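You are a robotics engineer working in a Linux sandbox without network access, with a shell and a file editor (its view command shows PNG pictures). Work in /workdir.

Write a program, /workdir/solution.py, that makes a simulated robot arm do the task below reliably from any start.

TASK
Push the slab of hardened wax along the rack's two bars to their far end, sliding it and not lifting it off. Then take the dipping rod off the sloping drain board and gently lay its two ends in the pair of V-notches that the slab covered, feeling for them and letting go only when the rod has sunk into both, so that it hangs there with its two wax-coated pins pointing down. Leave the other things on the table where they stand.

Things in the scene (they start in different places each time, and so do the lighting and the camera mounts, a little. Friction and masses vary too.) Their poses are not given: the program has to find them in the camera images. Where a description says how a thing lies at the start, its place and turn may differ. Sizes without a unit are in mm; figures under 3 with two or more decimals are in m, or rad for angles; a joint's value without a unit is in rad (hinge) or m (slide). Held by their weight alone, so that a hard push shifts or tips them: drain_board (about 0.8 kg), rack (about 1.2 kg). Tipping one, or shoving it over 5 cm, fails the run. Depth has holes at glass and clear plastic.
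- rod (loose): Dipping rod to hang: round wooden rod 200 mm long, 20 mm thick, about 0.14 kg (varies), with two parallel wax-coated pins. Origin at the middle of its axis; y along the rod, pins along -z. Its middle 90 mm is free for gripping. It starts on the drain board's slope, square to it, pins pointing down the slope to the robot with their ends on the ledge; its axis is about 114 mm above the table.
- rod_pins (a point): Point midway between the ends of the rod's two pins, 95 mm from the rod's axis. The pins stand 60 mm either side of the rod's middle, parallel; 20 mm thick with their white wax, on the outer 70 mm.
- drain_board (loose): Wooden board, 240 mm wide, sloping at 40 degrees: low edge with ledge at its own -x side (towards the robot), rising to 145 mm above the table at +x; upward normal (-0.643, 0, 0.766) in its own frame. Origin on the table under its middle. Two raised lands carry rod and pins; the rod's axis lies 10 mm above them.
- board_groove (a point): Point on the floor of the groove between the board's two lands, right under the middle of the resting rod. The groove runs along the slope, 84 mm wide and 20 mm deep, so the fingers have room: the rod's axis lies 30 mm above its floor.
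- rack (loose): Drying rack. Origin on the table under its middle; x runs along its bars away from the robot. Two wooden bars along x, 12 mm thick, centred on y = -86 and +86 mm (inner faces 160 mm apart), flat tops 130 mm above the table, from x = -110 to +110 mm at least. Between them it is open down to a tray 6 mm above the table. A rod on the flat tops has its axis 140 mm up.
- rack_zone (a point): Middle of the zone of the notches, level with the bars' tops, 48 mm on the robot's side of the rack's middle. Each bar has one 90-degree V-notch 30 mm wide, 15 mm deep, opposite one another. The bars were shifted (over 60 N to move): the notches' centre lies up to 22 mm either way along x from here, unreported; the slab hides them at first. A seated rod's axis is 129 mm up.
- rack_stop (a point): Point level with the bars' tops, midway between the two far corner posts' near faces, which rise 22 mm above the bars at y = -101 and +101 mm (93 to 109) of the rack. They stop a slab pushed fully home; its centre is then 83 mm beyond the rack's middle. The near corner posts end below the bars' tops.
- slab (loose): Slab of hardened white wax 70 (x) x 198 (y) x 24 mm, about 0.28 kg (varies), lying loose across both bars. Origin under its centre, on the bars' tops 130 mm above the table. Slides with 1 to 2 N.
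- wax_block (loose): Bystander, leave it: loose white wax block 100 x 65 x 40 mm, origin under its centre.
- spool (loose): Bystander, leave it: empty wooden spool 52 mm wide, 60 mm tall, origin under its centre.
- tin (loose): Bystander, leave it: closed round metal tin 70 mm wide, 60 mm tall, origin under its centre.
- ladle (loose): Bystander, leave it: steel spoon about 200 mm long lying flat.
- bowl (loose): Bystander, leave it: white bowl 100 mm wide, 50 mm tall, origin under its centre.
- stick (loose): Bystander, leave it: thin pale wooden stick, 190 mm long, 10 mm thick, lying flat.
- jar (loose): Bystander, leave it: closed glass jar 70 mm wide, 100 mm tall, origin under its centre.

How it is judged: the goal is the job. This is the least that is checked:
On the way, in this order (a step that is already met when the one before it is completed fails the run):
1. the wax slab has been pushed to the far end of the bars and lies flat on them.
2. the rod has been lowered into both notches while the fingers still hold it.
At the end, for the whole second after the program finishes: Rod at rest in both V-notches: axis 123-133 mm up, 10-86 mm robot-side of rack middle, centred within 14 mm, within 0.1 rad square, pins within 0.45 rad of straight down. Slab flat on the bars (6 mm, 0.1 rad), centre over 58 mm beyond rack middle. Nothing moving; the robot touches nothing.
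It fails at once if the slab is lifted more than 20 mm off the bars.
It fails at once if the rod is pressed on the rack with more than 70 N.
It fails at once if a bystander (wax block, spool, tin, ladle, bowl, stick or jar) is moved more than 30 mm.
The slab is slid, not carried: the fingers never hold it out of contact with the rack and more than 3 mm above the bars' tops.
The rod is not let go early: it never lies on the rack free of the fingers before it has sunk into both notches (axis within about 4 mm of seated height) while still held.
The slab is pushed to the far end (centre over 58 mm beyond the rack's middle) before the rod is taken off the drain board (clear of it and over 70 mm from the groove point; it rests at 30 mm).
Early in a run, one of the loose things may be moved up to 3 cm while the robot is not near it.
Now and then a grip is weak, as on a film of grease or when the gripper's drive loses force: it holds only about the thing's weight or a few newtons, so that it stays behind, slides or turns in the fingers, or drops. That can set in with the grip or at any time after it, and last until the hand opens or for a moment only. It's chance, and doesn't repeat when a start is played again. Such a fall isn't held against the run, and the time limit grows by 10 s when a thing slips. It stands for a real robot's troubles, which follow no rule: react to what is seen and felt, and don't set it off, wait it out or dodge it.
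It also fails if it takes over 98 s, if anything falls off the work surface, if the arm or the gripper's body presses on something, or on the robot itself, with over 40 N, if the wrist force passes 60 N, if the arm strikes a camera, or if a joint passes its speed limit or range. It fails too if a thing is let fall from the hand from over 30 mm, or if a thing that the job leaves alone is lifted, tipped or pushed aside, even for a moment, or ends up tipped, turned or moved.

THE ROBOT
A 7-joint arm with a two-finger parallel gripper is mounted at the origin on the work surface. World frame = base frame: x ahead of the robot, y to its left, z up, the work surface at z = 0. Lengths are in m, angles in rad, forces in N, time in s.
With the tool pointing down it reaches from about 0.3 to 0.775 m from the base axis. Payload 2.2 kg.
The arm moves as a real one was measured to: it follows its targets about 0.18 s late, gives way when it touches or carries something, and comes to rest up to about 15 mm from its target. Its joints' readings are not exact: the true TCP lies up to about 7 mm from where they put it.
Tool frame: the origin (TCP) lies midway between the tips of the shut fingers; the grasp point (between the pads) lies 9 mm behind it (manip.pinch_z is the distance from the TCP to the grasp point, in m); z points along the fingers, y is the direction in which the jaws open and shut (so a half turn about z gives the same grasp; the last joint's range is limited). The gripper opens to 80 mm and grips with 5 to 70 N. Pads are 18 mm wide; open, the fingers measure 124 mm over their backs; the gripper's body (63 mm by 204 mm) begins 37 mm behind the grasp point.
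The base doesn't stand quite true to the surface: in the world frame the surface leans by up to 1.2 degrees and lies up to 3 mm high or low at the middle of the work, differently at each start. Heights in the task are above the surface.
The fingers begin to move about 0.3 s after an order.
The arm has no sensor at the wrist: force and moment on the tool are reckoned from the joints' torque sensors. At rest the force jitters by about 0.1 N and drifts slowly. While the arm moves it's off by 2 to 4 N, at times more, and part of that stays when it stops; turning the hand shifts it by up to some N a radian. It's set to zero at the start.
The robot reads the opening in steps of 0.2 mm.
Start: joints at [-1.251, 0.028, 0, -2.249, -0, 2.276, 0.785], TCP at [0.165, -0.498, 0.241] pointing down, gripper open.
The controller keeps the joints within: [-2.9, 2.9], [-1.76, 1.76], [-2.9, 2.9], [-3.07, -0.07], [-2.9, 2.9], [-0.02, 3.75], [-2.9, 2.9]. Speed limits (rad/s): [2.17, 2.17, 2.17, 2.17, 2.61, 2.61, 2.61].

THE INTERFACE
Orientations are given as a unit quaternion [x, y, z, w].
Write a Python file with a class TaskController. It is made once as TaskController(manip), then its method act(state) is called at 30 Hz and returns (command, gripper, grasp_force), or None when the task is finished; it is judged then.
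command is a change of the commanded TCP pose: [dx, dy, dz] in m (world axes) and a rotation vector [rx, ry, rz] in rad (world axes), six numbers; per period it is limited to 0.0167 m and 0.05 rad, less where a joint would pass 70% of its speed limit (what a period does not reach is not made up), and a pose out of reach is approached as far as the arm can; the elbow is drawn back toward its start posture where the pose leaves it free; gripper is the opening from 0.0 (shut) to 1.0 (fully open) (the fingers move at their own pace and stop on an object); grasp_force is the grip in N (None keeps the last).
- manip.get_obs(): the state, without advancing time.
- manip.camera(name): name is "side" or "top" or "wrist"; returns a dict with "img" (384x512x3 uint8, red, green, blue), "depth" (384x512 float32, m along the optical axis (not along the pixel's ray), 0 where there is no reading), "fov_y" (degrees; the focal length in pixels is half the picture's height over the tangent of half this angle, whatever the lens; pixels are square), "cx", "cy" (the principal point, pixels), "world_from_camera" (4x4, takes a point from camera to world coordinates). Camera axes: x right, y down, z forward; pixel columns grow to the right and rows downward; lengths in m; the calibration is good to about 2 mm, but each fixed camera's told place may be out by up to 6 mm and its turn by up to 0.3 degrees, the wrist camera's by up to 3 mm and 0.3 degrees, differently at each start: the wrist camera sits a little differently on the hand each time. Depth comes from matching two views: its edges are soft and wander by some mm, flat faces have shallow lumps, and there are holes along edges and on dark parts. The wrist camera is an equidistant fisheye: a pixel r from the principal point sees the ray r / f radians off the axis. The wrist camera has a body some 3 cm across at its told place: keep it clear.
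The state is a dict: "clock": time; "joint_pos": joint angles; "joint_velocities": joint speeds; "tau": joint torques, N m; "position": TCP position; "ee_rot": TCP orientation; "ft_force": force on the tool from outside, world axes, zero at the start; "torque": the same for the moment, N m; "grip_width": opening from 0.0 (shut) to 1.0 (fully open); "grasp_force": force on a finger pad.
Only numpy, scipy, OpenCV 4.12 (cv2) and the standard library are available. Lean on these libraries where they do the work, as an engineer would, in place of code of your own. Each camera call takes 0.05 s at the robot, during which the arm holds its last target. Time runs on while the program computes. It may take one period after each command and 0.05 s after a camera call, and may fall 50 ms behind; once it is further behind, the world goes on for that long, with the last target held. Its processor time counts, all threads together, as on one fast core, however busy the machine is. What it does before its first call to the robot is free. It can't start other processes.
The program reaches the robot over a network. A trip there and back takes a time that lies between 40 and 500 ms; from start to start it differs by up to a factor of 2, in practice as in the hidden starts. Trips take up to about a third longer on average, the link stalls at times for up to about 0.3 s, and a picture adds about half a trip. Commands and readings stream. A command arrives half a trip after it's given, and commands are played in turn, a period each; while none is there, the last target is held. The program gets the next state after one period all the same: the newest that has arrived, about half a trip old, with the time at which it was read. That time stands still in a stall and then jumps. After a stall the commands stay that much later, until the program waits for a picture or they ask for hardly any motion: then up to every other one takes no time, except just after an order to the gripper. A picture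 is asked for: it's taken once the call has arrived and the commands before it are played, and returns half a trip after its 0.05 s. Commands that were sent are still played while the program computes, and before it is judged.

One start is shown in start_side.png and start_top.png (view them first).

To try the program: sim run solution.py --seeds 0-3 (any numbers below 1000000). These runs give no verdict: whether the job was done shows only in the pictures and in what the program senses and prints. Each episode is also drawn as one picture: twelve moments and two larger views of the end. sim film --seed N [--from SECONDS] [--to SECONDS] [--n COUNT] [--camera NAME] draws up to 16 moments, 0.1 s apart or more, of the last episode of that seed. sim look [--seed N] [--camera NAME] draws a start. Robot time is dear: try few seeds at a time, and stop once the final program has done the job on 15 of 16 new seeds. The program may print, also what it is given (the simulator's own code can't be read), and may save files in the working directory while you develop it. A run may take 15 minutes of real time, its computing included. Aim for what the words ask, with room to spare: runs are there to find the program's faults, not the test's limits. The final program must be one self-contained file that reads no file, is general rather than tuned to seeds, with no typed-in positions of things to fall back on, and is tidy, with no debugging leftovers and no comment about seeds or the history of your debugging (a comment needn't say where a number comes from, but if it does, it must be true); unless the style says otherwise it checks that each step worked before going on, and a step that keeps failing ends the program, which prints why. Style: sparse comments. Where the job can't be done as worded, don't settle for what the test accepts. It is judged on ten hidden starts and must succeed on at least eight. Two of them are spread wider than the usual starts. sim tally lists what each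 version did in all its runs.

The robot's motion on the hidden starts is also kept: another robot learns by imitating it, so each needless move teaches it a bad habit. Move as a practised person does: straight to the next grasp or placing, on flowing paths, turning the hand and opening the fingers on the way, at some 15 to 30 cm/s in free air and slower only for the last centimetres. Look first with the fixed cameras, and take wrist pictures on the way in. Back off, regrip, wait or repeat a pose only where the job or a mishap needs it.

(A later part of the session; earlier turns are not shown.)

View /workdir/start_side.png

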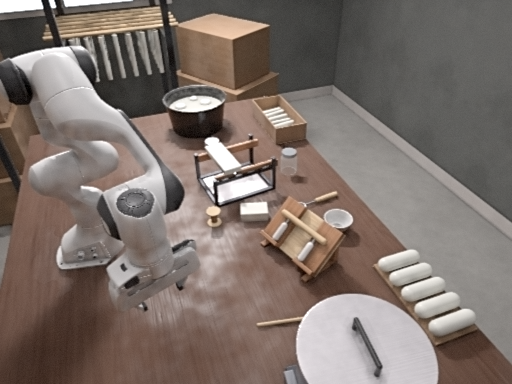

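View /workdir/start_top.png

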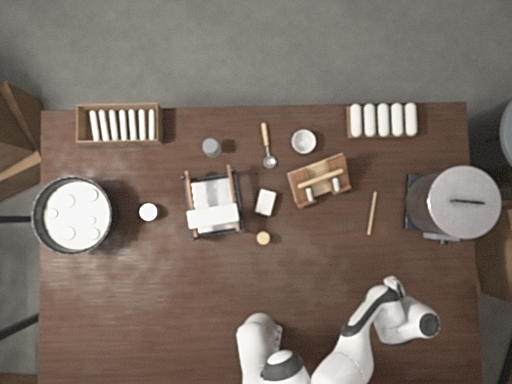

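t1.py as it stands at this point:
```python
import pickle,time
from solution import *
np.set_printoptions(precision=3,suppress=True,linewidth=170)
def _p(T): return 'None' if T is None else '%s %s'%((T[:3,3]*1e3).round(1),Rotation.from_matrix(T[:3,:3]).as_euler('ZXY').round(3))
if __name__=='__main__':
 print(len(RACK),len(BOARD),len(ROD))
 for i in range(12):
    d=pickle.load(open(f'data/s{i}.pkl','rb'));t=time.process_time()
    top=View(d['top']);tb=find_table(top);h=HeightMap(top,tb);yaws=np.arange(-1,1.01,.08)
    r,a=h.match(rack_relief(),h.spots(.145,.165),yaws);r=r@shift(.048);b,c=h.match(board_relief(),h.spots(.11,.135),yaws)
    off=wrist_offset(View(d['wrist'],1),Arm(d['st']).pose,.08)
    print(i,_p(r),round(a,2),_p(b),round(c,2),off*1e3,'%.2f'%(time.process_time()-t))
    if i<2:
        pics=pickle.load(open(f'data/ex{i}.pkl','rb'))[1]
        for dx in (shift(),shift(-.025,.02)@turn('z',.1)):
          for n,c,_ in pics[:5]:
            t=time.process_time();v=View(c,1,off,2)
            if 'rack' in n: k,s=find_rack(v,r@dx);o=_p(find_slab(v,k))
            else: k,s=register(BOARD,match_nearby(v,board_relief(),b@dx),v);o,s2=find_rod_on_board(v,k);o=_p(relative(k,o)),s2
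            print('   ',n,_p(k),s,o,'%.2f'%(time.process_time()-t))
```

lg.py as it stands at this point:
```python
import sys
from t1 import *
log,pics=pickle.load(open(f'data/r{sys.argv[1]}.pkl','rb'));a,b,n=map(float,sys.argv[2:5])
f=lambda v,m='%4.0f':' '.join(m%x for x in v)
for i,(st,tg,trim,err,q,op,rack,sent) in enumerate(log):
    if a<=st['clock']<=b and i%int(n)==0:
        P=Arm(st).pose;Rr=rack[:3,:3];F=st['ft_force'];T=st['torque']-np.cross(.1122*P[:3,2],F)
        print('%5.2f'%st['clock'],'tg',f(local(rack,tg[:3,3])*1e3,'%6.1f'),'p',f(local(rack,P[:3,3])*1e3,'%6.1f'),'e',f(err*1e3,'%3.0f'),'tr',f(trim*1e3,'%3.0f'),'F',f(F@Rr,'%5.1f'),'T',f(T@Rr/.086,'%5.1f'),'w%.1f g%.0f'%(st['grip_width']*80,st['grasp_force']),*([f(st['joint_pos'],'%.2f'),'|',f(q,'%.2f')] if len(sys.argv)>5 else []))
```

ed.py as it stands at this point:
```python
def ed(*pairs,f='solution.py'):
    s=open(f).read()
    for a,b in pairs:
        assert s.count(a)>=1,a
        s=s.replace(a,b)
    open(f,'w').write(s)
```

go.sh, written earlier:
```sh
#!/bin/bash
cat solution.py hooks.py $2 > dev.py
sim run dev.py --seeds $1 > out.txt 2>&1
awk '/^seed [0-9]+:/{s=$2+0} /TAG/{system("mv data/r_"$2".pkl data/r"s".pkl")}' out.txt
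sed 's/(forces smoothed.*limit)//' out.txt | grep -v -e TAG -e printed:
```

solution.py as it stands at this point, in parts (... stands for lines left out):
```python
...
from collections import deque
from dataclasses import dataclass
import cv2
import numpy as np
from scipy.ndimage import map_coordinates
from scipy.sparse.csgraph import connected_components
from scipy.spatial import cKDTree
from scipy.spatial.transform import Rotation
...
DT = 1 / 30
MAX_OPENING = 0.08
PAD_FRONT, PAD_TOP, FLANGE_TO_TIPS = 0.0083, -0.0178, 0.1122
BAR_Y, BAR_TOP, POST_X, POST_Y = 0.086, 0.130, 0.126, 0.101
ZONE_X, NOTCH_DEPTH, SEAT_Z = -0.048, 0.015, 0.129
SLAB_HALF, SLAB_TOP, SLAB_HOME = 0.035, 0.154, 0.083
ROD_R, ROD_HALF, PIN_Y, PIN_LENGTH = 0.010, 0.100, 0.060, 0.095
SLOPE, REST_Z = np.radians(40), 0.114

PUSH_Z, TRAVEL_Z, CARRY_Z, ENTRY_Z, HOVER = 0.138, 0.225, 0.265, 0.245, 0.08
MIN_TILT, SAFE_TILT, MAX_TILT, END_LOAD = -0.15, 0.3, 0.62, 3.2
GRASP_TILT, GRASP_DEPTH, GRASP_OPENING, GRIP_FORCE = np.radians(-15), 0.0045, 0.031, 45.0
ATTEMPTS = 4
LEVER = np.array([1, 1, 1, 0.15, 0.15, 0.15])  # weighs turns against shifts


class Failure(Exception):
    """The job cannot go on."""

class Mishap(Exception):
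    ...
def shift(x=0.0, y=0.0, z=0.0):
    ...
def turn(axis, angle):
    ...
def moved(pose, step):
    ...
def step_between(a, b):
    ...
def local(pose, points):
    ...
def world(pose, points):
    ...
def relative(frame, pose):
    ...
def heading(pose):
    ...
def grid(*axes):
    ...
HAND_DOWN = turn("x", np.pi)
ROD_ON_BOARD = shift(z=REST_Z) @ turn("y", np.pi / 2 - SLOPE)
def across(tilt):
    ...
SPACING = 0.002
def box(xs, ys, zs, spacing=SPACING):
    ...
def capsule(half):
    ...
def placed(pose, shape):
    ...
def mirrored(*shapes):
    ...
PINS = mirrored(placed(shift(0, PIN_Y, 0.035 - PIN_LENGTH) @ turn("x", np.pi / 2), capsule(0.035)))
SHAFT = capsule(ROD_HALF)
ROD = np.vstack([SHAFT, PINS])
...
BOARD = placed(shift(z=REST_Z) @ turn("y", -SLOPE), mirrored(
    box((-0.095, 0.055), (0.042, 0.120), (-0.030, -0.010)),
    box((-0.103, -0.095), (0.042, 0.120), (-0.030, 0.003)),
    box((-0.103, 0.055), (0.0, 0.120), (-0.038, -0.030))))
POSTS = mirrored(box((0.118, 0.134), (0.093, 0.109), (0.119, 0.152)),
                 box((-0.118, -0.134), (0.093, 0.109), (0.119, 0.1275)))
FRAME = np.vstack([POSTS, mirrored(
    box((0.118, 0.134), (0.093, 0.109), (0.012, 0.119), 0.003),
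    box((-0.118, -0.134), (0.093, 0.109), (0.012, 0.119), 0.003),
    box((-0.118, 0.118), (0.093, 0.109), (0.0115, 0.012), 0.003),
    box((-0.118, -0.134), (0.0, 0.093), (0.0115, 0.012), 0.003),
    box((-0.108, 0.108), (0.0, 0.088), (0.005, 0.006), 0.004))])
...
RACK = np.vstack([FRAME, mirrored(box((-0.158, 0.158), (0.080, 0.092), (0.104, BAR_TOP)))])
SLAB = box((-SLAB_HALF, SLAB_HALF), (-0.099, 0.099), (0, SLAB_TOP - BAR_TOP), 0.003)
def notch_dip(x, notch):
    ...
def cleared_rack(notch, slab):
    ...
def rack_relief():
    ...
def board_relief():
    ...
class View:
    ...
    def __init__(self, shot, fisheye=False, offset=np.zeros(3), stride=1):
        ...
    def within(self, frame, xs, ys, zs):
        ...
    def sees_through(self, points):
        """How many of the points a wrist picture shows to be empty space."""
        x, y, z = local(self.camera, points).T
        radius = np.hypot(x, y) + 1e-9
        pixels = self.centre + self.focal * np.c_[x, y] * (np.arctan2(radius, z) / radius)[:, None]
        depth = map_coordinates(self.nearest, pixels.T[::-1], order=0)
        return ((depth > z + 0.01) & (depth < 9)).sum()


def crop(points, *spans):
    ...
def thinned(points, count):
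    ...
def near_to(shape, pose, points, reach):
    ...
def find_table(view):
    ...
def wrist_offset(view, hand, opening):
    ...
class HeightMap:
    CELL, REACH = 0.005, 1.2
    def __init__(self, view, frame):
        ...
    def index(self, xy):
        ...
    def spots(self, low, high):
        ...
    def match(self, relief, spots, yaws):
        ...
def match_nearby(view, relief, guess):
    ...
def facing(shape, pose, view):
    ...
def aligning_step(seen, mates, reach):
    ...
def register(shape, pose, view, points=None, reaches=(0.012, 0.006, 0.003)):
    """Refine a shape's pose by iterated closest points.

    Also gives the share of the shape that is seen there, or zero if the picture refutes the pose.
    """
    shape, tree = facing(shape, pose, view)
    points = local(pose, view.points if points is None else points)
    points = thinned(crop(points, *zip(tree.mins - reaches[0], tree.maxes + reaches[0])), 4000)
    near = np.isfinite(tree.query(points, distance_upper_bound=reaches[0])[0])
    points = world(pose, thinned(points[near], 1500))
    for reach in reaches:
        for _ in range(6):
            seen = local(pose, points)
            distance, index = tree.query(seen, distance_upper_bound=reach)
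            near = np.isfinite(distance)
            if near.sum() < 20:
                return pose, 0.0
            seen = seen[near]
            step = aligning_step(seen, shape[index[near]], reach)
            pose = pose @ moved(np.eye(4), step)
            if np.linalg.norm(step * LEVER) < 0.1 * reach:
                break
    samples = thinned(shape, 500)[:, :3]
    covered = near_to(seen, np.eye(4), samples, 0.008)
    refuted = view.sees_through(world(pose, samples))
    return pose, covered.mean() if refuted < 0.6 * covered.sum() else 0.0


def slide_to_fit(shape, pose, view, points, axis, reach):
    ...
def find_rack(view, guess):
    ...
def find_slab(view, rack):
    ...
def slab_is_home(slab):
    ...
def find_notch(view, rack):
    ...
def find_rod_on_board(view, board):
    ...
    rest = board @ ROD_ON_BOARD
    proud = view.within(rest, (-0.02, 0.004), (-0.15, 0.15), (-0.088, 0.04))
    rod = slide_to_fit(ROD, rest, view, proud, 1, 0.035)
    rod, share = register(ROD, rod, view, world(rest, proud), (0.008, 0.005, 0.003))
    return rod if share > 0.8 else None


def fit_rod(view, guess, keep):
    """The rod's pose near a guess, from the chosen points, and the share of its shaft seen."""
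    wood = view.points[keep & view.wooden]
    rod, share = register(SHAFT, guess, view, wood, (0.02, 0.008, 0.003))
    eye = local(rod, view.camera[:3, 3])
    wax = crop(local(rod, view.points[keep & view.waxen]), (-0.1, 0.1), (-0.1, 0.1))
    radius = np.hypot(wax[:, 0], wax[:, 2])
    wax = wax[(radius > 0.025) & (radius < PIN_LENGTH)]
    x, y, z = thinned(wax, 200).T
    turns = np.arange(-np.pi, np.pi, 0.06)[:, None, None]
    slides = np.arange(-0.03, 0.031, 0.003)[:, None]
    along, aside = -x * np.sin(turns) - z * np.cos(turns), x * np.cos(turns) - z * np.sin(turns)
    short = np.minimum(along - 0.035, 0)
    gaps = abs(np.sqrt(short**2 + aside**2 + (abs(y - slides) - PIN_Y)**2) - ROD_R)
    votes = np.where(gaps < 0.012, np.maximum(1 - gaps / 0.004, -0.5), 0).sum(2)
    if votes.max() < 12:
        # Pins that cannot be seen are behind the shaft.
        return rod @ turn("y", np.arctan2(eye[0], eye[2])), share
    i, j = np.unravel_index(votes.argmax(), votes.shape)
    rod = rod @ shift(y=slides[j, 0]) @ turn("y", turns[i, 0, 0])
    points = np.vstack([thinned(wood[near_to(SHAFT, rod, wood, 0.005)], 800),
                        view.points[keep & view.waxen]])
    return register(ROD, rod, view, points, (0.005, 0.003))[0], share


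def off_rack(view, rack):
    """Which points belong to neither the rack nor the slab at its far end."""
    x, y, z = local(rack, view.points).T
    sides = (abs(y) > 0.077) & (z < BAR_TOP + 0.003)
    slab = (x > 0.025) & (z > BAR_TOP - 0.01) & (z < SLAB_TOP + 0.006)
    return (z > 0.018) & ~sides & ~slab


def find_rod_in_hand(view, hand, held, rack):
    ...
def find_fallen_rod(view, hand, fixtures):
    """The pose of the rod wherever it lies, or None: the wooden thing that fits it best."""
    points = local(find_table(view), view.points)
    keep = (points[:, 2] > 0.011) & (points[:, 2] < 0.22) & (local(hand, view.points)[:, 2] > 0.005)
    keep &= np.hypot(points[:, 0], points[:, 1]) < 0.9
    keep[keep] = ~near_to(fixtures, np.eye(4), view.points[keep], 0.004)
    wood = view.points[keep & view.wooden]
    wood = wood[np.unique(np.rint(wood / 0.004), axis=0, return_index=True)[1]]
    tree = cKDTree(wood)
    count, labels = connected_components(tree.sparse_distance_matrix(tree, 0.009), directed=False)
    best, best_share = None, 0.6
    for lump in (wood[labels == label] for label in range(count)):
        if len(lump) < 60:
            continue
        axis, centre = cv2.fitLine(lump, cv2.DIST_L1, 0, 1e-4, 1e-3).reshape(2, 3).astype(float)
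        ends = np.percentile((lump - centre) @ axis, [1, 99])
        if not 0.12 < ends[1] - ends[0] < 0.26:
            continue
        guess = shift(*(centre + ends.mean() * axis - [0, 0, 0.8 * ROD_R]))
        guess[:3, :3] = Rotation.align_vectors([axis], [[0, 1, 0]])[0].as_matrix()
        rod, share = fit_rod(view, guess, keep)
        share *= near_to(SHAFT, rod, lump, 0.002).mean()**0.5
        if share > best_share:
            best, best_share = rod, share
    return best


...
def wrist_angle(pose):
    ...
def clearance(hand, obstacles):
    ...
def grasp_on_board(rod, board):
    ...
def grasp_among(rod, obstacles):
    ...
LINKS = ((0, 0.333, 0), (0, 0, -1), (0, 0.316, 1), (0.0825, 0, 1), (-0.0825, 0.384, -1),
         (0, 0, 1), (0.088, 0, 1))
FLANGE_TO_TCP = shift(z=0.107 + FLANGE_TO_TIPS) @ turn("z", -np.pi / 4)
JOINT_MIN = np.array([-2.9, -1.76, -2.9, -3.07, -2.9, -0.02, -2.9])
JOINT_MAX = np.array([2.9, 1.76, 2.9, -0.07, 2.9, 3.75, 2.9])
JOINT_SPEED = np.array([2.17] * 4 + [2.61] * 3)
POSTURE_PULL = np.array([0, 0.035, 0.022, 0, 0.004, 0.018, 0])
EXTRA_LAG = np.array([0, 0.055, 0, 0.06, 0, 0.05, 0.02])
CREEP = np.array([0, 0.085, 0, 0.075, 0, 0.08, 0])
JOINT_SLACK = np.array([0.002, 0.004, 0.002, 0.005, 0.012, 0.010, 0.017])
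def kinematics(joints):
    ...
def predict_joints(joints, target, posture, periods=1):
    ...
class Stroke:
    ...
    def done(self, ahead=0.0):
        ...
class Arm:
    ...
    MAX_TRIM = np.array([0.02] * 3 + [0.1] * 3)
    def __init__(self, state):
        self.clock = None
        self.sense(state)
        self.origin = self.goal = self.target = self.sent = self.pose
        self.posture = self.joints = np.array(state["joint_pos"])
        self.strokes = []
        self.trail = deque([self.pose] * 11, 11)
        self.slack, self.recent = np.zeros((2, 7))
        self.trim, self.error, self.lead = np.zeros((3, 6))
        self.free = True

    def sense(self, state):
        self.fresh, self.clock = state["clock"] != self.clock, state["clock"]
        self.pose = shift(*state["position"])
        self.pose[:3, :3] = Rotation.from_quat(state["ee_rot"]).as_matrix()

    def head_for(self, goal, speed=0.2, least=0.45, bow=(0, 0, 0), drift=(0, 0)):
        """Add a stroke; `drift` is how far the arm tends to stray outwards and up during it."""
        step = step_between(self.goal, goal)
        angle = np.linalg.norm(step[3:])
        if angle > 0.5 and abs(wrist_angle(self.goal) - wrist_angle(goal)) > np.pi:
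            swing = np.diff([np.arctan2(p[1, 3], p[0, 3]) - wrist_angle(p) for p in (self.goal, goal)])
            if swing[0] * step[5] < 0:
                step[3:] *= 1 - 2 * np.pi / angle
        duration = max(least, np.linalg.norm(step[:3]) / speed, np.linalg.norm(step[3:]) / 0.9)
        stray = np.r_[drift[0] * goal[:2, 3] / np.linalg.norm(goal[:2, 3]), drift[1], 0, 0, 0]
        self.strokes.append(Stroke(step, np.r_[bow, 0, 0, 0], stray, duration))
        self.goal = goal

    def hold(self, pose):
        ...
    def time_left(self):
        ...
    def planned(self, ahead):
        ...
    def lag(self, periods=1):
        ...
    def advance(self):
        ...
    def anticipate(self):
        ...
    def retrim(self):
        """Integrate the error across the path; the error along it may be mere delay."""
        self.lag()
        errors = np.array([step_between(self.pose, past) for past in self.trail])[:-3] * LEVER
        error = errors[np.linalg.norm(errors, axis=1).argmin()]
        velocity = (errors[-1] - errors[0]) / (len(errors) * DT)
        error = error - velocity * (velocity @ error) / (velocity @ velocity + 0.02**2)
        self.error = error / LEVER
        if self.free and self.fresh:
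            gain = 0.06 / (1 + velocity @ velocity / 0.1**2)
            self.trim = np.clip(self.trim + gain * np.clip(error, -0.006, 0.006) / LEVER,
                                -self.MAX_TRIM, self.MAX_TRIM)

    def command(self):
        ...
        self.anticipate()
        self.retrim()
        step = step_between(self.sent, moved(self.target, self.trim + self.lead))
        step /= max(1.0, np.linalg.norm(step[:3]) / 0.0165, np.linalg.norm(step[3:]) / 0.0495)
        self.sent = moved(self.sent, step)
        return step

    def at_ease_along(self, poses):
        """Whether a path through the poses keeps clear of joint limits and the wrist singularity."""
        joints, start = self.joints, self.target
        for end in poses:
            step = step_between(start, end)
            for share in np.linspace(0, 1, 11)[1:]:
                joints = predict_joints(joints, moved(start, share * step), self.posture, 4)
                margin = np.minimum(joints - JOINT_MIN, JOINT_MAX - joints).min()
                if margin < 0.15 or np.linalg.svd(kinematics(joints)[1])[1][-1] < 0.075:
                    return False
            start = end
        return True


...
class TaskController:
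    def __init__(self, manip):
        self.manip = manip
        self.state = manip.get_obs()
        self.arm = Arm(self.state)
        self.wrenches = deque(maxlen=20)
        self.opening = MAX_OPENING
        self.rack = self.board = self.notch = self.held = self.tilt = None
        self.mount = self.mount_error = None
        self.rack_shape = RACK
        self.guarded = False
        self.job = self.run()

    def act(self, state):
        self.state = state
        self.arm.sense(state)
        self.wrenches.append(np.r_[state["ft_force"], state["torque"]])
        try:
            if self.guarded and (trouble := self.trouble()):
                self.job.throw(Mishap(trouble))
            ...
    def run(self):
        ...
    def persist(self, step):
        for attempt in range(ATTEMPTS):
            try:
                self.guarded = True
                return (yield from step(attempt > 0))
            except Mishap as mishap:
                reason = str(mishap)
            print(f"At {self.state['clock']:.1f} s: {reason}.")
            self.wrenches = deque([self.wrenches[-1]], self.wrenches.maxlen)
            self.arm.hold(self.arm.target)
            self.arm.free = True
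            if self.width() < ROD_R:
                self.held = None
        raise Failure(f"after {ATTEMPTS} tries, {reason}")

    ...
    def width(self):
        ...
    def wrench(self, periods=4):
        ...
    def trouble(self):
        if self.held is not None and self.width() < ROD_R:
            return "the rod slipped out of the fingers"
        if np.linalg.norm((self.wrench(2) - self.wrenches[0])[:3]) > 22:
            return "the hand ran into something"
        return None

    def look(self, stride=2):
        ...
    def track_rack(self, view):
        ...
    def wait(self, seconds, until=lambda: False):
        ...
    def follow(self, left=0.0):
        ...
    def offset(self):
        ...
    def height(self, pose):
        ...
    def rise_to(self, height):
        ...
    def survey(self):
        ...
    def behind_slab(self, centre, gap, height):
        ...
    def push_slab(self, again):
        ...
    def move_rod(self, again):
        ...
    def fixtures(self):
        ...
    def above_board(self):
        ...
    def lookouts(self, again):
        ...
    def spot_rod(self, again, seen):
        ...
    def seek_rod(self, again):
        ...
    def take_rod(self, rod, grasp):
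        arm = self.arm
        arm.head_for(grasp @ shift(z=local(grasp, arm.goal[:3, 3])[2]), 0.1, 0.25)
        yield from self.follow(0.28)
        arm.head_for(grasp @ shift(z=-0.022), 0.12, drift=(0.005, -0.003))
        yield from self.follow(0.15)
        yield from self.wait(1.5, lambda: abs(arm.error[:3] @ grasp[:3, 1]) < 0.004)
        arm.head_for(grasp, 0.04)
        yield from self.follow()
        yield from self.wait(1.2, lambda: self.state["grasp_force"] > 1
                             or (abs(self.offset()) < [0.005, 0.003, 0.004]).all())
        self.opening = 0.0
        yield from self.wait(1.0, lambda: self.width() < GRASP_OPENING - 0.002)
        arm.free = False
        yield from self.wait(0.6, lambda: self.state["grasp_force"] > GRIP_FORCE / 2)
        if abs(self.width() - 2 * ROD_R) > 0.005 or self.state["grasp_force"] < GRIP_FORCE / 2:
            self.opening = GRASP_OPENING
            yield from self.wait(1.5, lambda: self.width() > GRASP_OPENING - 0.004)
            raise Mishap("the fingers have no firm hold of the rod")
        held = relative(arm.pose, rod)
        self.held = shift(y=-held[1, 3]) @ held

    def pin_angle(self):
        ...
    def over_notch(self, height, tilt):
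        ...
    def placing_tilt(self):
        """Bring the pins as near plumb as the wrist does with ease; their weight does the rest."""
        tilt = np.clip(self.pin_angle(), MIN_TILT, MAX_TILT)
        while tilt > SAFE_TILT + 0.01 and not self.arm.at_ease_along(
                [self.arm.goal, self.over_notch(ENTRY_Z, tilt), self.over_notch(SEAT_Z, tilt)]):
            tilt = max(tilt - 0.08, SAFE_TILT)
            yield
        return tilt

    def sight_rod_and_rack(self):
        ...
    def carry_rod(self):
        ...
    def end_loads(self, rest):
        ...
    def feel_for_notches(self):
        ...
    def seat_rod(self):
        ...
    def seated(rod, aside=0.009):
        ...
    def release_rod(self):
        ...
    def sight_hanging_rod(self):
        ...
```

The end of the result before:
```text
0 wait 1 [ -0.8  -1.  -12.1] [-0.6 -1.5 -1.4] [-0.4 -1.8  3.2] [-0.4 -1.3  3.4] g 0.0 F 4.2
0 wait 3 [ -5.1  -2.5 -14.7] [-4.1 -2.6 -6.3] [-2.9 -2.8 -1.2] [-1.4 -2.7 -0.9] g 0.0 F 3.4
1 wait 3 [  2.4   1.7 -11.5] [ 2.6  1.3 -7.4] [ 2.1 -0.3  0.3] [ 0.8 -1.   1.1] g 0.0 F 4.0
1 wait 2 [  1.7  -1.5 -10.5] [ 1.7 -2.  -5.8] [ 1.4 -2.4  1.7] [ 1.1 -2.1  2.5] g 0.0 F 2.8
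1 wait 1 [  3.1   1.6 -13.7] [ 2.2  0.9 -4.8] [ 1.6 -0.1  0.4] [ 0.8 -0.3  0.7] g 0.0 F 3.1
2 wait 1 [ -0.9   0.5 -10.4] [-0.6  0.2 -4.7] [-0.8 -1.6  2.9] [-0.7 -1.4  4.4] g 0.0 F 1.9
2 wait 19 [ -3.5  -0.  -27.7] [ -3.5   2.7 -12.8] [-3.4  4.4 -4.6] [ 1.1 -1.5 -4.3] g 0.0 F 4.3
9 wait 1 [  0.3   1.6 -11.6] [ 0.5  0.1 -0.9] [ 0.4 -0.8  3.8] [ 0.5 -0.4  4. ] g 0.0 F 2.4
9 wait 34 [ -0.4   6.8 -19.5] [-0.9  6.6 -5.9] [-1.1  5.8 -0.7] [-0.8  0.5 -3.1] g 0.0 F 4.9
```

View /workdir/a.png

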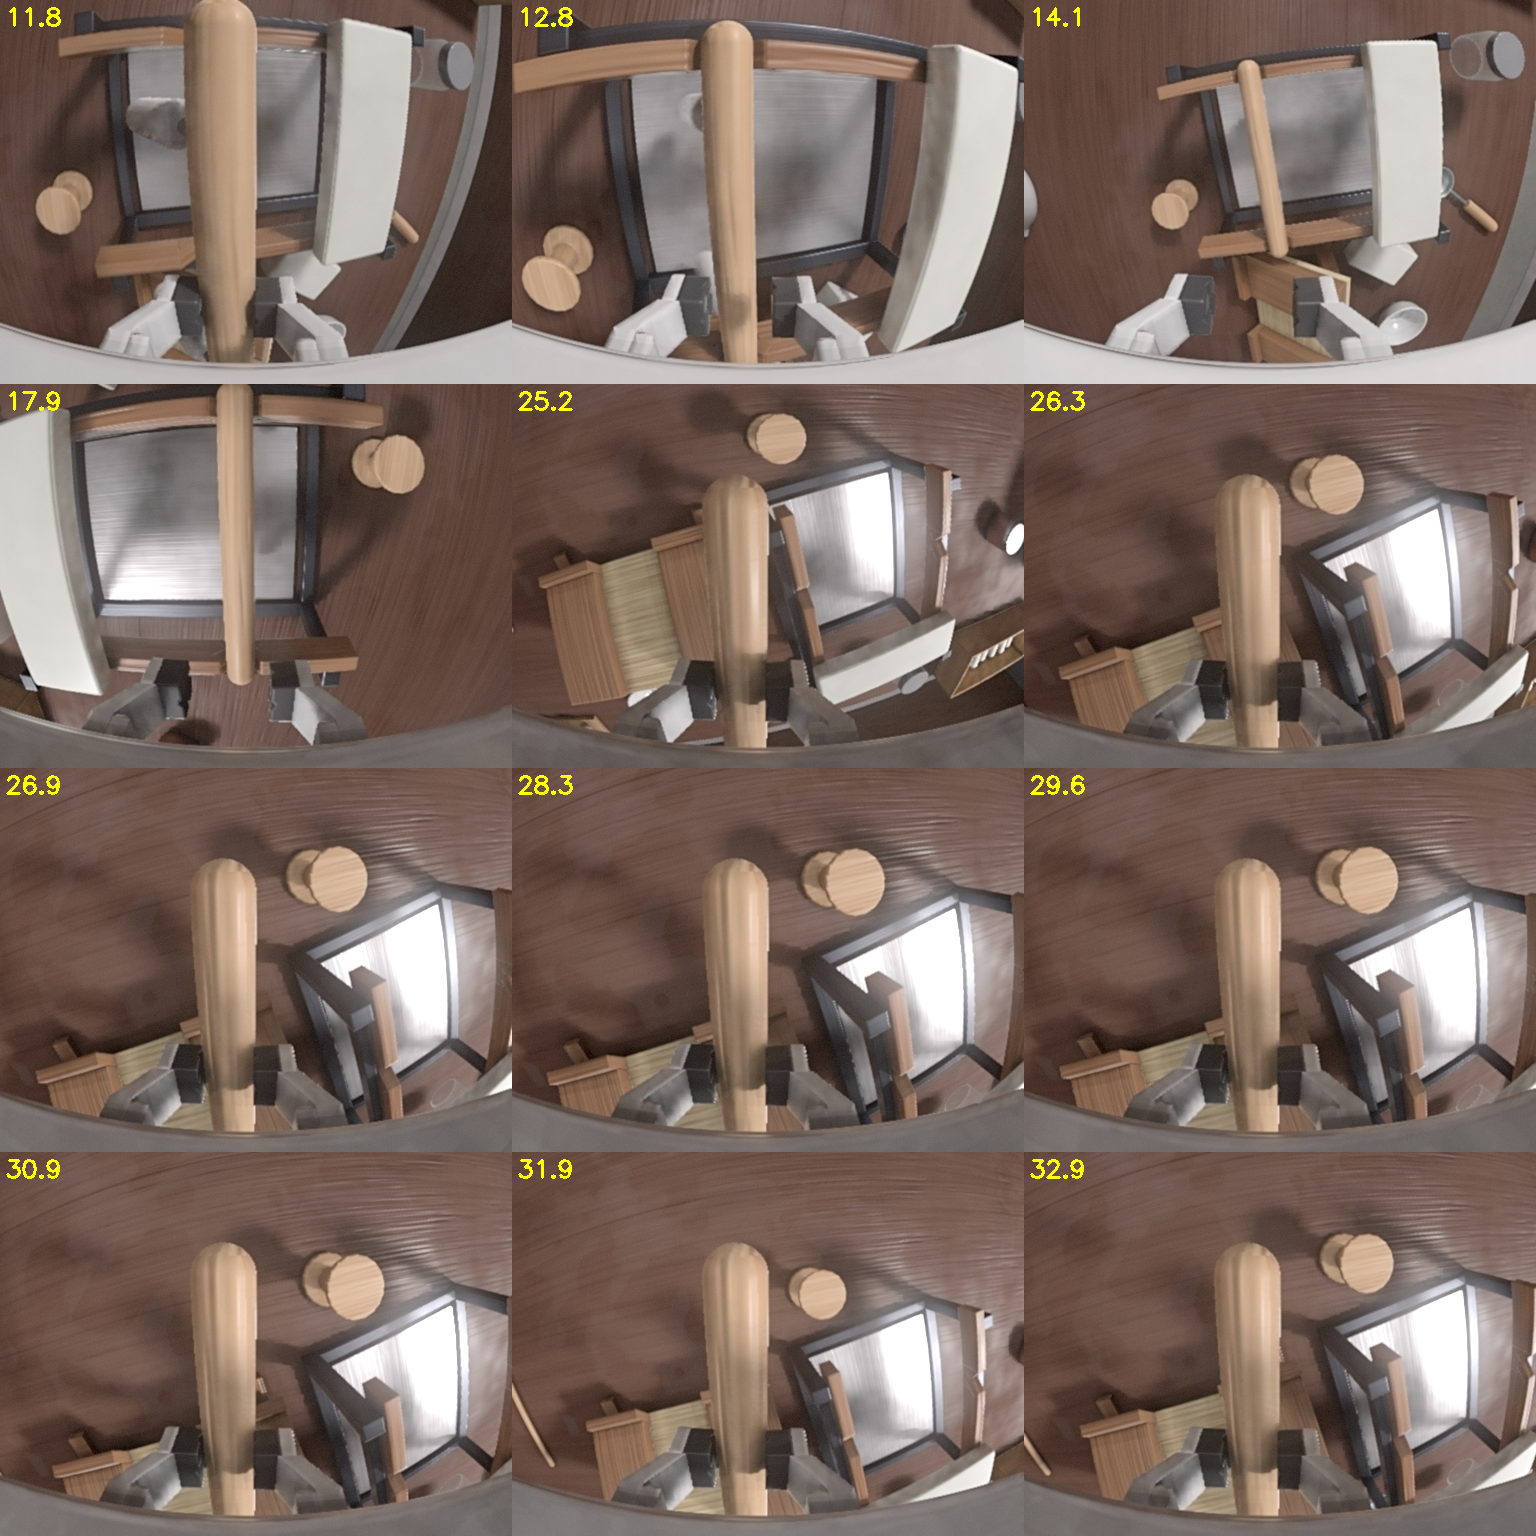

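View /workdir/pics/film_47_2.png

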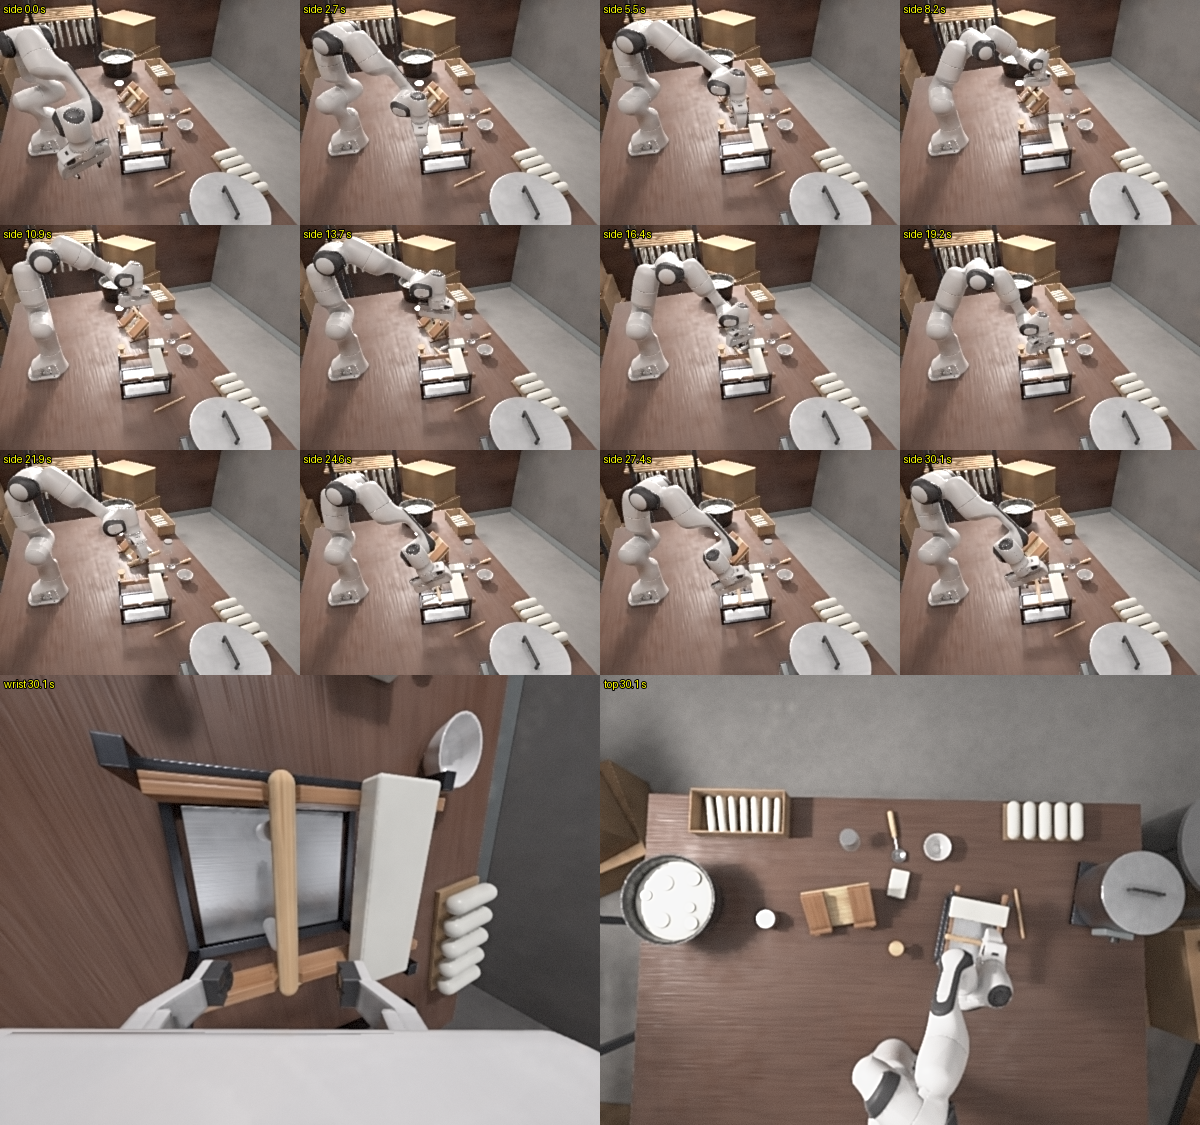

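```bash
cd /workdir; cat > ge2.py <<'E'
import sys
from t1 import *
for s in '0 1 2 9 6 7 10 11'.split():
  log,pics=pickle.load(open(f'data/r{s}.pkl','rb'));rec=np.zeros(7);R=[]
  for a,b in zip([log[0]]+log,log): rec=rec+b[4]-a[4]-rec*DT;R.append(rec)
  for i in [i for i,l in enumerate(log) if l[5]==0 and log[i-1][5]>0]:
    G=log[i][1];k=i+3;M=G[:3,:3]
    e=local(G,log[i+11][0]['position']);c=(kinematics(log[k][4])[1]@(CREEP*R[k]))[:3]@M;t=log[k][2][:3]@M
    print(s,'err',(e*1e3).round(1),'creep',(c*1e3).round(1),'trim',(t*1e3).round(1),'sent',(local(G,log[k][7][:3,3])*1e3).round(1),'max sent z',max(local(G,l[7][:3,3])[2]*1e3 for l in log[i-15:i+3]).round(1))
E
python3 ge2.py; python3 lg.py 2 16 19.5 4
```

```text
0 err [-0.4 -1.3  3.4] creep [-0.2  0.3  3.8] trim [-3.1 -2.6 -0.8] sent [-3.2 -2.6  5.9] max sent z 8.4
0 err [-1.4 -2.7 -0.9] creep [-0.4  0.4  3.4] trim [ 0.7 -5.7 -4.5] sent [ 0.5 -5.7  2.2] max sent z 4.5
1 err [ 0.8 -1.   1.1] creep [0.3 0.9 3.3] trim [-1.3 -5.9 -2.3] sent [-0.9 -5.2  4.2] max sent z 6.4
1 err [ 1.1 -2.1  2.5] creep [0.8 0.9 4.4] trim [-1.3 -5.5 -2.5] sent [-0.4 -4.9  5.3] max sent z 7.9
1 err [ 0.8 -0.3  0.7] creep [0.7 0.6 2.7] trim [-0.6 -3.9 -1.8] sent [-0.6 -4.4  4.5] max sent z 6.3
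2 err [-0.7 -1.4  4.4] creep [0.3 0.9 3.4] trim [-2.4 -6.8 -1.8] sent [-0.3 -6.   4.4] max sent z 7.4
2 err [ 1.1 -1.5 -4.3] creep [-0.5  0.7  3.7] trim [ 4.  -3.9 -5. ] sent [ 5.2 -6.5 -1.5] max sent z 1.0
9 err [ 0.5 -0.4  4. ] creep [0.4 0.8 4. ] trim [ 0.3 -5.  -1.8] sent [-0.5 -4.5  6.2] max sent z 8.6
9 err [-0.8  0.5 -3.1] creep [-0.1  0.2  1.3] trim [ 2.3 -6.6 -5.3] sent [ 2.5 -5.4 -1. ] max sent z -1.1
6 err [-0.6 -0.3  3.8] creep [0.1 0.5 3.9] trim [-3.1 -3.5 -0.8] sent [-1.8 -3.5  5.9] max sent z 8.8
7 err [0.7 1.9 3.3] creep [-0.1  1.5  4.2] trim [-0.3 -7.3 -3. ] sent [-2.1 -5.8  5.5] max sent z 7.9
10 err [-0.5  0.1  4.9] creep [0.2 0.8 3.5] trim [-1.8 -5.2 -0.9] sent [ 0.3 -4.4  5.4] max sent z 8.7
11 err [-0.4 -0.2  2.4] creep [0.5 0.8 4.1] trim [-2.8 -3.8 -2.3] sent [-1.8 -3.6  4.2] max sent z 7.2
16.09 tg   15.6  224.5   98.5 p   19.3  224.5  170.6 e  -2   1   0   1  -7  -7 tr   3  -1   1  -9   1   4 F   0.1   0.4   2.1 T  -0.6   0.3  -0.2 w31.0 g0
16.23 tg   15.3  224.4   86.2 p   16.6  225.2  124.1 e  -0  -0   0  -2 -12  -5 tr   3  -1   1  -9   0   4 F   0.5  -2.1  -1.4 T   4.5  -0.5   1.8 w31.0 g0
16.56 tg   13.6  228.4   75.3 p   12.1  224.5   66.1 e   2  -1   3  -4 -16  -3 tr   2  -1   3 -10  -2   3 F   0.5  -0.8   0.6 T   1.4   1.4   0.8 w31.0 g0
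16.69 tg   11.9  231.5   52.6 p   13.3  224.8   67.9 e   1   4   3  -1 -11   2 tr   1  -1   4 -10  -5   3 F   0.5  -1.8  -0.4 T   3.6  -0.6   1.2 w31.0 g0
16.79 tg   11.3  231.4   32.0 p   13.7  226.5   67.2 e  -0   3   1  -0  -9   0 tr  -1   0   5 -10  -6   3 F   0.5  -3.0  -0.5 T   5.8  -1.1   2.1 w31.0 g0
16.96 tg   11.0  231.3   22.1 p   13.2  232.3   53.7 e  -1  -1  -0  -0   0  -4 tr  -2   0   6 -10  -6   3 F   2.1  -0.2  -0.5 T   1.6   1.9   1.1 w31.0 g0
17.09 tg   10.8  231.2   14.2 p   10.3  234.4   37.6 e   1  -3  -0  -1   0  -5 tr  -2  -0   6 -10  -6   3 F  -0.3  -0.1  -0.2 T   0.8  -0.7   0.1 w31.0 g0
17.23 tg   10.6  231.2    8.0 p    8.1  233.8   25.3 e   3  -3  -0  -1   2  -3 tr  -1  -1   6 -11  -6   2 F   0.2  -0.3  -0.9 T   1.1  -0.6   0.3 w31.0 g0
17.36 tg   10.6  231.1    6.7 p    6.6  232.7   18.0 e   4  -2  -0  -1   2  -1 tr  -1  -1   6 -11  -5   2 F  -0.5  -0.7   1.0 T   1.2  -0.6   0.4 w31.0 g0
17.50 tg   10.6  231.1    6.7 p    5.5  232.1   12.3 e   5  -2  -0  -1   3  -1 tr   0  -2   6 -11  -5   2 F   1.7  -1.4  -1.2 T   3.4   1.6   1.7 w31.0 g0
17.62 tg   10.6  231.1    6.7 p    4.4  231.6    8.2 e   6  -2  -0  -1   3  -0 tr   2  -2   6 -11  -4   2 F   1.9  -1.5  -0.4 T   3.1   2.7   1.8 w31.0 g0
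17.77 tg   10.6  231.1    6.7 p    4.5  231.2    6.9 e   6  -1  -0  -0   3   0 tr   3  -2   6 -11  -3   2 F   0.1  -0.6   0.2 T   1.4   0.2   0.5 w31.0 g0
17.89 tg   10.6  231.1    6.7 p    6.4  231.0    7.8 e   4  -1  -1   1   7   1 tr   4  -2   6 -11  -2   2 F  -0.4  -0.7  -0.7 T   2.0  -1.7   0.5 w31.0 g0
18.03 tg   10.6  231.1    6.7 p    8.6  230.9    8.9 e   2  -0  -2   2  11   1 tr   5  -3   5 -11   0   2 F   1.1  -1.7   0.2 T   3.4   1.5   1.6 w31.0 g0
18.16 tg   10.6  231.1    6.7 p   10.5  230.9    9.9 e   0   0  -3   2  14   1 tr   5  -3   4 -10   3   2 F   0.8  -0.4   0.6 T   1.0   1.3   0.6 w31.0 g0
18.29 tg   10.6  231.1    6.7 p   12.1  230.9   10.7 e  -1   0  -4   3  17   1 tr   5  -2   4 -10   7   3 F   0.5   0.5   1.4 T  -0.8   1.4  -0.3 w31.0 g0
18.43 tg   10.6  231.1    6.7 p   13.1  231.0   11.3 e  -2   1  -5   3  17   1 tr   4  -2   3  -9  11   3 F  -1.0   0.6   1.1 T  -1.1  -1.2  -0.8 w31.0 g0
18.56 tg   10.6  231.1    6.7 p   13.5  231.0   11.4 e  -3   1  -5   3  15   1 tr   4  -2   2  -8  14   3 F  -1.0   0.5   0.4 T  -0.7  -1.9  -0.9 w27.6 g0
18.69 tg   10.6  231.1    8.0 p   13.3  230.9   11.2 e  -3   1  -5   3  11   1 tr   4  -2   1  -8  15   3 F  -0.4  -0.9   2.1 T   0.9   0.9   1.2 w18.4 g45
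18.82 tg   10.8  231.1   17.6 p   13.3  230.9   11.2 e  -3   1  -3   2   8   1 tr   3  -2   0  -8  17   4 F  -0.6  -0.1   1.3 T   0.1  -1.2   0.3 w18.4 g45
18.96 tg   11.1  231.1   35.2 p   13.3  230.9   11.2 e  -3   1  -0   2   6   1 tr   2  -2  -0  -7  19   4 F  -0.7   0.7   0.7 T  -0.8  -2.2  -0.4 w18.4 g45
18.97 tg   11.5  231.0   58.9 p   13.3  230.9   11.2 e  -3   1  -0   2   6   1 tr   2  -2  -0  -7  19   4 F  -0.7   0.8   0.5 T  -0.8  -2.3  -0.4 w18.4 g45
19.23 tg   12.0  230.9   87.2 p   10.6  230.7   15.5 e   0   0   0   1 -18   1 tr   2  -2  -0  -7  18   4 F   1.2  -0.1  -2.9 T   1.2   1.2   0.4 w18.4 g45
19.36 tg   12.6  230.8  118.1 p   11.0  230.5   24.3 e   0   1   0   1 -26   1 tr   2  -2  -0  -7  17   4 F   0.7  -0.8  -4.1 T   2.7  -0.4   0.8 w18.4 g45
19.49 tg   13.2  230.7  150.1 p   14.0  230.3   43.2 e  -3   1   0   2 -29   2 tr   2  -2  -0  -7  15   4 F   0.6  -0.7  -3.6 T   2.4   0.9   1.6 w18.4 g45
```

```bash
cd /workdir; python3 - <<'E'
from ed import ed
s=open('solution.py').read()
def between(a,b): return s[s.index(a):s.index(b)] if b else s[s.index(a):]
ed(('0.0045, 0.031','0.007, 0.031'),('(0.005, -0.003)','(0.005, -0.004)'),('[0.005, 0.003, 0.004]','[0.007, 0.0035, 0.005]'),('ATTEMPTS = 4','ATTEMPTS = 5'),
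('How many of the points a','Which of the points a'),('return ((depth > z + 0.01) & (depth < 9)).sum()','return (depth > z + 0.01) & (depth < 9)'),
('view.sees_through(world(pose, samples))','view.sees_through(world(pose, samples)).sum()'),
(between('def fit_rod','def off_rack'),'''def fit_rod(view, guess, keep):
    """The rod's pose near a guess, from the chosen points, and the share of its shaft seen."""
    wood, wax = view.points[keep & view.wooden], view.points[keep & view.waxen]
    rod, share = register(SHAFT, guess, view, wood, (0.02, 0.008, 0.003))
    near = crop(local(rod, wax), (-0.1, 0.1), (-0.1, 0.1))
    radius = np.hypot(near[:, 0], near[:, 2])
    x, y, z = thinned(near[(radius > 0.025) & (radius < PIN_LENGTH)], 200).T

    # The waxen points vote on how the pins are turned about the shaft and slid along it.
    turns, slides = grid(np.arange(-np.pi, np.pi, 0.06), np.arange(-0.03, 0.031, 0.003)).T
    sin, cos = np.sin(turns)[:, None], np.cos(turns)[:, None]
    short = np.minimum(-x * sin - z * cos - 0.035, 0)
    spans = np.sqrt(short**2 + (x * cos - z * sin)**2 + (abs(y - slides[:, None]) - PIN_Y)**2)
    gaps = abs(spans - ROD_R)
    votes = np.where(gaps < 0.012, np.maximum(1 - gaps / 0.004, -0.5), 0).sum(1)
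    empty = sum(view.sees_through(world(rod, np.c_[-out * sin, slides + pin, -out * cos]))
                for out, pin in grid([0.04, 0.06, 0.08], [-PIN_Y, PIN_Y]))
    votes[empty > 1] = 0
    best = votes.argmax()
    if votes[best] < 12:
        # Pins that cannot be seen are behind the shaft.
        eye = local(rod, view.camera[:3, 3])
        return rod @ turn("y", np.arctan2(eye[0], eye[2])), share
    rod = rod @ shift(y=slides[best]) @ turn("y", turns[best])
    points = np.vstack([thinned(wood[near_to(SHAFT, rod, wood, 0.005)], 800), wax])
    return register(ROD, rod, view, points, (0.005, 0.003))[0], share


'''),
('view.points[keep], 0.004)','view.points[keep], 0.005)'),
(between('        angle = np.linalg.norm(step[3:])','        duration = max(least'),'''        # The last joint cannot pass its limit, so a wide turn may have to go the long way round.
        before, after = (np.arctan2(p[1, 3], p[0, 3]) - wrist_angle(p) for p in (self.goal, goal))
        if abs(after - before - step[5]) > np.pi and abs(step[5]) > 0.5:
            step[3:] *= 1 - 2 * np.pi / np.linalg.norm(step[3:])
'''),
(between('        self.origin = self.goal = self.target = self.sent','    def sense('),'''        self.posture = np.array(state["joint_pos"])
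        self.start_afresh(state)

    def start_afresh(self, state):
        """Take the resting arm's own pose for its target."""
        self.origin = self.goal = self.target = self.sent = self.pose
        self.joints = np.array(state["joint_pos"])
        self.strokes = []
        self.trail = deque([self.pose] * 11, 11)
        self.slack, self.recent = np.zeros((2, 7))
        self.trim, self.error, self.lead = np.zeros((3, 6))
        self.free = True

'''),
(between('''            self.wrenches = deque([self''','        raise Failure(f"after'),'''            self.guarded = False
            if self.width() < ROD_R:
                self.held, self.opening = None, GRASP_OPENING
            self.arm.hold(self.arm.pose if reason == BUMPED else self.arm.target)
            if reason in (BUMPED, ASTRAY):
                yield from self.wait(0.8)
            if reason == ASTRAY:
                self.arm.start_afresh(self.state)
            self.arm.free = True
'''),
('''            return "the hand ran into something"
''','''            return BUMPED
        if self.arm.astray > 0.8:
            return ASTRAY
'''),
('''# The job
''','''# The job

BUMPED, ASTRAY = "the hand ran into something", "the arm does not follow its path"

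'''),
('''        self.error = error / LEVER
''','''        self.error = error / LEVER
        self.astray = self.astray + DT if np.linalg.norm(error) > 0.03 else 0.0
'''),
('''np.zeros((3, 6))
''','''np.zeros((3, 6))
        self.astray = 0.0
'''),
(between('    def at_ease_along','# The job'),'''    def at_ease_along(self, poses, dexterity):
        """Whether a path through the poses keeps clear of joint limits and singularities."""
        joints, start = self.joints, self.target
        for end in poses:
            step = step_between(start, end)
            for share in np.linspace(0, 1, 11)[1:]:
                joints = predict_joints(joints, moved(start, share * step), self.posture, 4)
                margin = np.minimum(joints - JOINT_MIN, JOINT_MAX - joints).min()
                if margin < 0.15 or np.linalg.svd(kinematics(joints)[1])[1][-1] < dexterity:
                    return False
            start = end
        return True


'''),
(between('        while tilt > SAFE_TILT','        return tilt'),'''        while tilt > 0.18:
            path = [self.arm.goal, self.over_notch(ENTRY_Z, tilt), self.over_notch(SEAT_Z, tilt)]
            if self.arm.at_ease_along(path, 0.075 if tilt > 0.32 else 0.04):
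                break
            tilt -= 0.08
            yield
'''),
('MIN_TILT, SAFE_TILT, MAX_TILT, END_LOAD = -0.15, 0.3, 0.62, 3.2','MIN_TILT, MAX_TILT, END_LOAD = -0.15, 0.62, 3.2'),
)
E
(echo "DROPS={0x457:32,0x49d:55,0x4ff:30,0x4bb:68,0x4fc:45}"; cat drop.py) > d.py; ./go.sh 9,3,4,6,10 d.py | grep -v -e top: -e find_notch -e find_slab -e find_rack
```

```text
seed 9: ran (24.14 s)
  peaks : {'wrist_N': 6.65, 'joint_speed': 0.49}
     8.20 find_rod_on_board (23ms) [  0.   -0.2 113.8] [0.    0.001 0.873] board [ 550.9 -190.4    4.1] [ 0.096 -0.027  0.006]
          tilt 0.30
    11.84 find_rod_in_hand (71ms) hand in rod [ 5.3 -0.7 -7.4] [ 0.003  0.002 -0.608] rod in rack [-51.9 -21.2 250.5] [-0.003 -0.019  0.336]
    At 12.8 s: the rod is not seen in the hand.
          tilt 0.37
    At 13.2 s: the rod slipped out of the fingers.
    14.12 find_rod_on_board (7ms) None board [ 554.7 -187.6    7.9] [ 0.095 -0.02  -0.004]
    14.12 find_fallen_rod (83ms) [507.7  76.9 132.1] [ 0.157 -0.02   0.069]
    14.12 grasp_among (63ms) [508.   76.7 125.1] [-1.413  0.031  3.121]
    14.93 find_fallen_rod (115ms) [506.3  79.7 131.9] [ 0.167 -0.015  0.081]
    14.93 grasp_among (91ms) [506.4  79.6 124.9] [-1.403  0.019  3.127]
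          tilt 0.11
    17.57 find_rod_in_hand (19ms) hand in rod [ 0.5 -1.2 -4.5] [-0.002  0.003 -0.102] rod in rack [-47.   -2.4 272.9] [-0.001 -0.02   0.017]
    18.53 find_rod_in_hand (24ms) hand in rod [ 0.6 -1.3 -4.3] [-0.     0.001 -0.102] rod in rack [-52.5  -2.3 159.5] [-0.003 -0.003  0.012]
    20.54 find_rod_in_hand (24ms) hand in rod [ 0.5 -1.3 -4.4] [-0.004 -0.009 -0.104] rod in rack [-53.9  -0.1 128.8] [0.004 0.001 0.001]
    20.54 seated True [-53.9  -0.1 128.8] [0.004 0.001 0.001] loads [-1.   2.1 -3.5  2.9]
    22.16 hang [-54.    0.3 128.8] [ 0.004  0.001 -0.048]
    22.37 hang [-54.    0.3 128.8] [ 0.003  0.    -0.049]
    22.56 hang [-54.1  -0.2 128.8] [ 0.002  0.001 -0.05 ]
    22.76 seated True [-54.1  -0.2 128.8] [ 0.002  0.001 -0.05 ] loads [-1.   2.1 -3.5  2.9]
    Done: the slab is at the far end and the rod hangs in both notches.
seed 3: ran (15.42 s, 0.08 s of it while the program computed)
  peaks : {'wrist_N': 2.96, 'joint_speed': 0.47}
     9.31 find_rod_on_board (40ms) [ -0.1  -1.4 113.9] [-0.002  0.001  0.869] board [ 628.3 -198.6    1.3] [ 0.23  -0.027 -0.023]
          tilt 0.61
    At 13.0 s: the rod slipped out of the fingers.
    13.80 find_rod_on_board (8ms) None board [ 631.5 -197.4    5.5] [ 0.22  -0.017 -0.029]
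    13.80 find_fallen_rod (175ms) [ 501.1 -104.4   10.2] [-0.028 -0.01   1.532]
    Giving up: the rod has fallen where the hand cannot get at it.
seed 4: ran (14.47 s, 0.06 s of it while the program computed)
  peaks : {'wrist_N': 3.51, 'joint_speed': 0.43}
     7.74 find_rod_on_board (23ms) [ -0.1   3.6 113.9] [-0.001  0.     0.876] board [534.4 280.9   4.1] [-0.337 -0.014 -0.012]
          tilt 0.38
    At 12.1 s: the rod slipped out of the fingers.
    12.91 find_fallen_rod (93ms) [539.7 -11.9  14. ] [-0.401 -0.023  1.567]
    Giving up: the rod has fallen where the hand cannot get at it.
seed 6: ran (22.65 s, 0.08 s of it while the program computed)
  peaks : {'wrist_N': 6.49, 'joint_speed': 0.42}
     6.99 find_rod_on_board (24ms) [ -0.2  -4.7 114.1] [-0.001 -0.001  0.874] board [498.1 184.6   5.1] [-0.099 -0.011 -0.003]
          tilt 0.30
    At 10.6 s: the rod slipped out of the fingers.
    11.34 find_fallen_rod (188ms) [493.2  59.8 125. ] [ 0.169 -0.072  0.822]
    11.34 grasp_among (94ms) [497.3  34.7 119.8] [-1.404 -0.022  3.07 ]
    12.39 find_fallen_rod (127ms) [493.2  62.9 127.2] [ 0.171 -0.067  0.811]
    12.39 grasp_among (63ms) [498.1  38.  121.9] [-1.394  0.089  3.074]
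          tilt 0.30
    15.83 find_rod_in_hand (86ms) hand in rod [  2.3 -28.5  -1.4] [-0.     0.001 -0.917] rod in rack [-53.7  28.5 256.4] [ 0.029 -0.026  0.656]
    16.78 find_rod_in_hand (84ms) hand in rod [  2.5 -28.5  -1.3] [ 0.001 -0.001 -0.916] rod in rack [-66.4  -4.9 157.3] [-0.007 -0.005  0.629]
    18.67 find_rod_in_hand (69ms) hand in rod [  2.3 -28.5  -1.5] [ 0.003  0.005 -0.916] rod in rack [-63.3   1.2 131.2] [0.003 0.002 0.606]
    18.67 seated True [-63.3   1.2 131.2] [0.003 0.002 0.606] loads [-1.7  2.5 -2.   3.3]
    20.40 hang [-65.2   1.5 129.3] [ 0.001 -0.001 -0.218]
    20.75 hang [-65.    1.5 129.4] [ 0.003 -0.001 -0.078]
    20.93 hang [-65.3   1.4 129.3] [ 0.001 -0.001 -0.073]
    21.12 hang [-65.1   1.1 129.3] [ 0.001 -0.    -0.072]
    21.28 seated True [-65.1   1.1 129.3] [ 0.001 -0.    -0.072] loads [-1.7  2.5 -2.   3.3]
    Done: the slab is at the far end and the rod hangs in both notches.
seed 10: ran (13.41 s)
  peaks : {'wrist_N': 3.03, 'joint_speed': 0.48}
     6.78 find_rod_on_board (19ms) [ -0.    3.1 113.9] [0.001 0.001 0.874] board [569.4 133.6   4.6] [ 0.066 -0.009 -0.002]
          tilt 0.54
    At 10.7 s: the rod is not seen in the hand.
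    At 10.9 s: the rod slipped out of the fingers.
    11.93 find_fallen_rod (99ms) [ 520.  -151.    92.1] [ 0.725  0.931 -1.043]
    Giving up: the rod has fallen where the hand cannot get at it.
seed 3 drawn, picture: /workdir/pics/film_52_3.png
seed 4 drawn, picture: /workdir/pics/film_52_4.png
seed 6 drawn, picture: /workdir/pics/film_52_6.png
seed 9 drawn, picture: /workdir/pics/film_52_9.png
seed 10 drawn, picture: /workdir/pics/film_52_10.png
5 run
```

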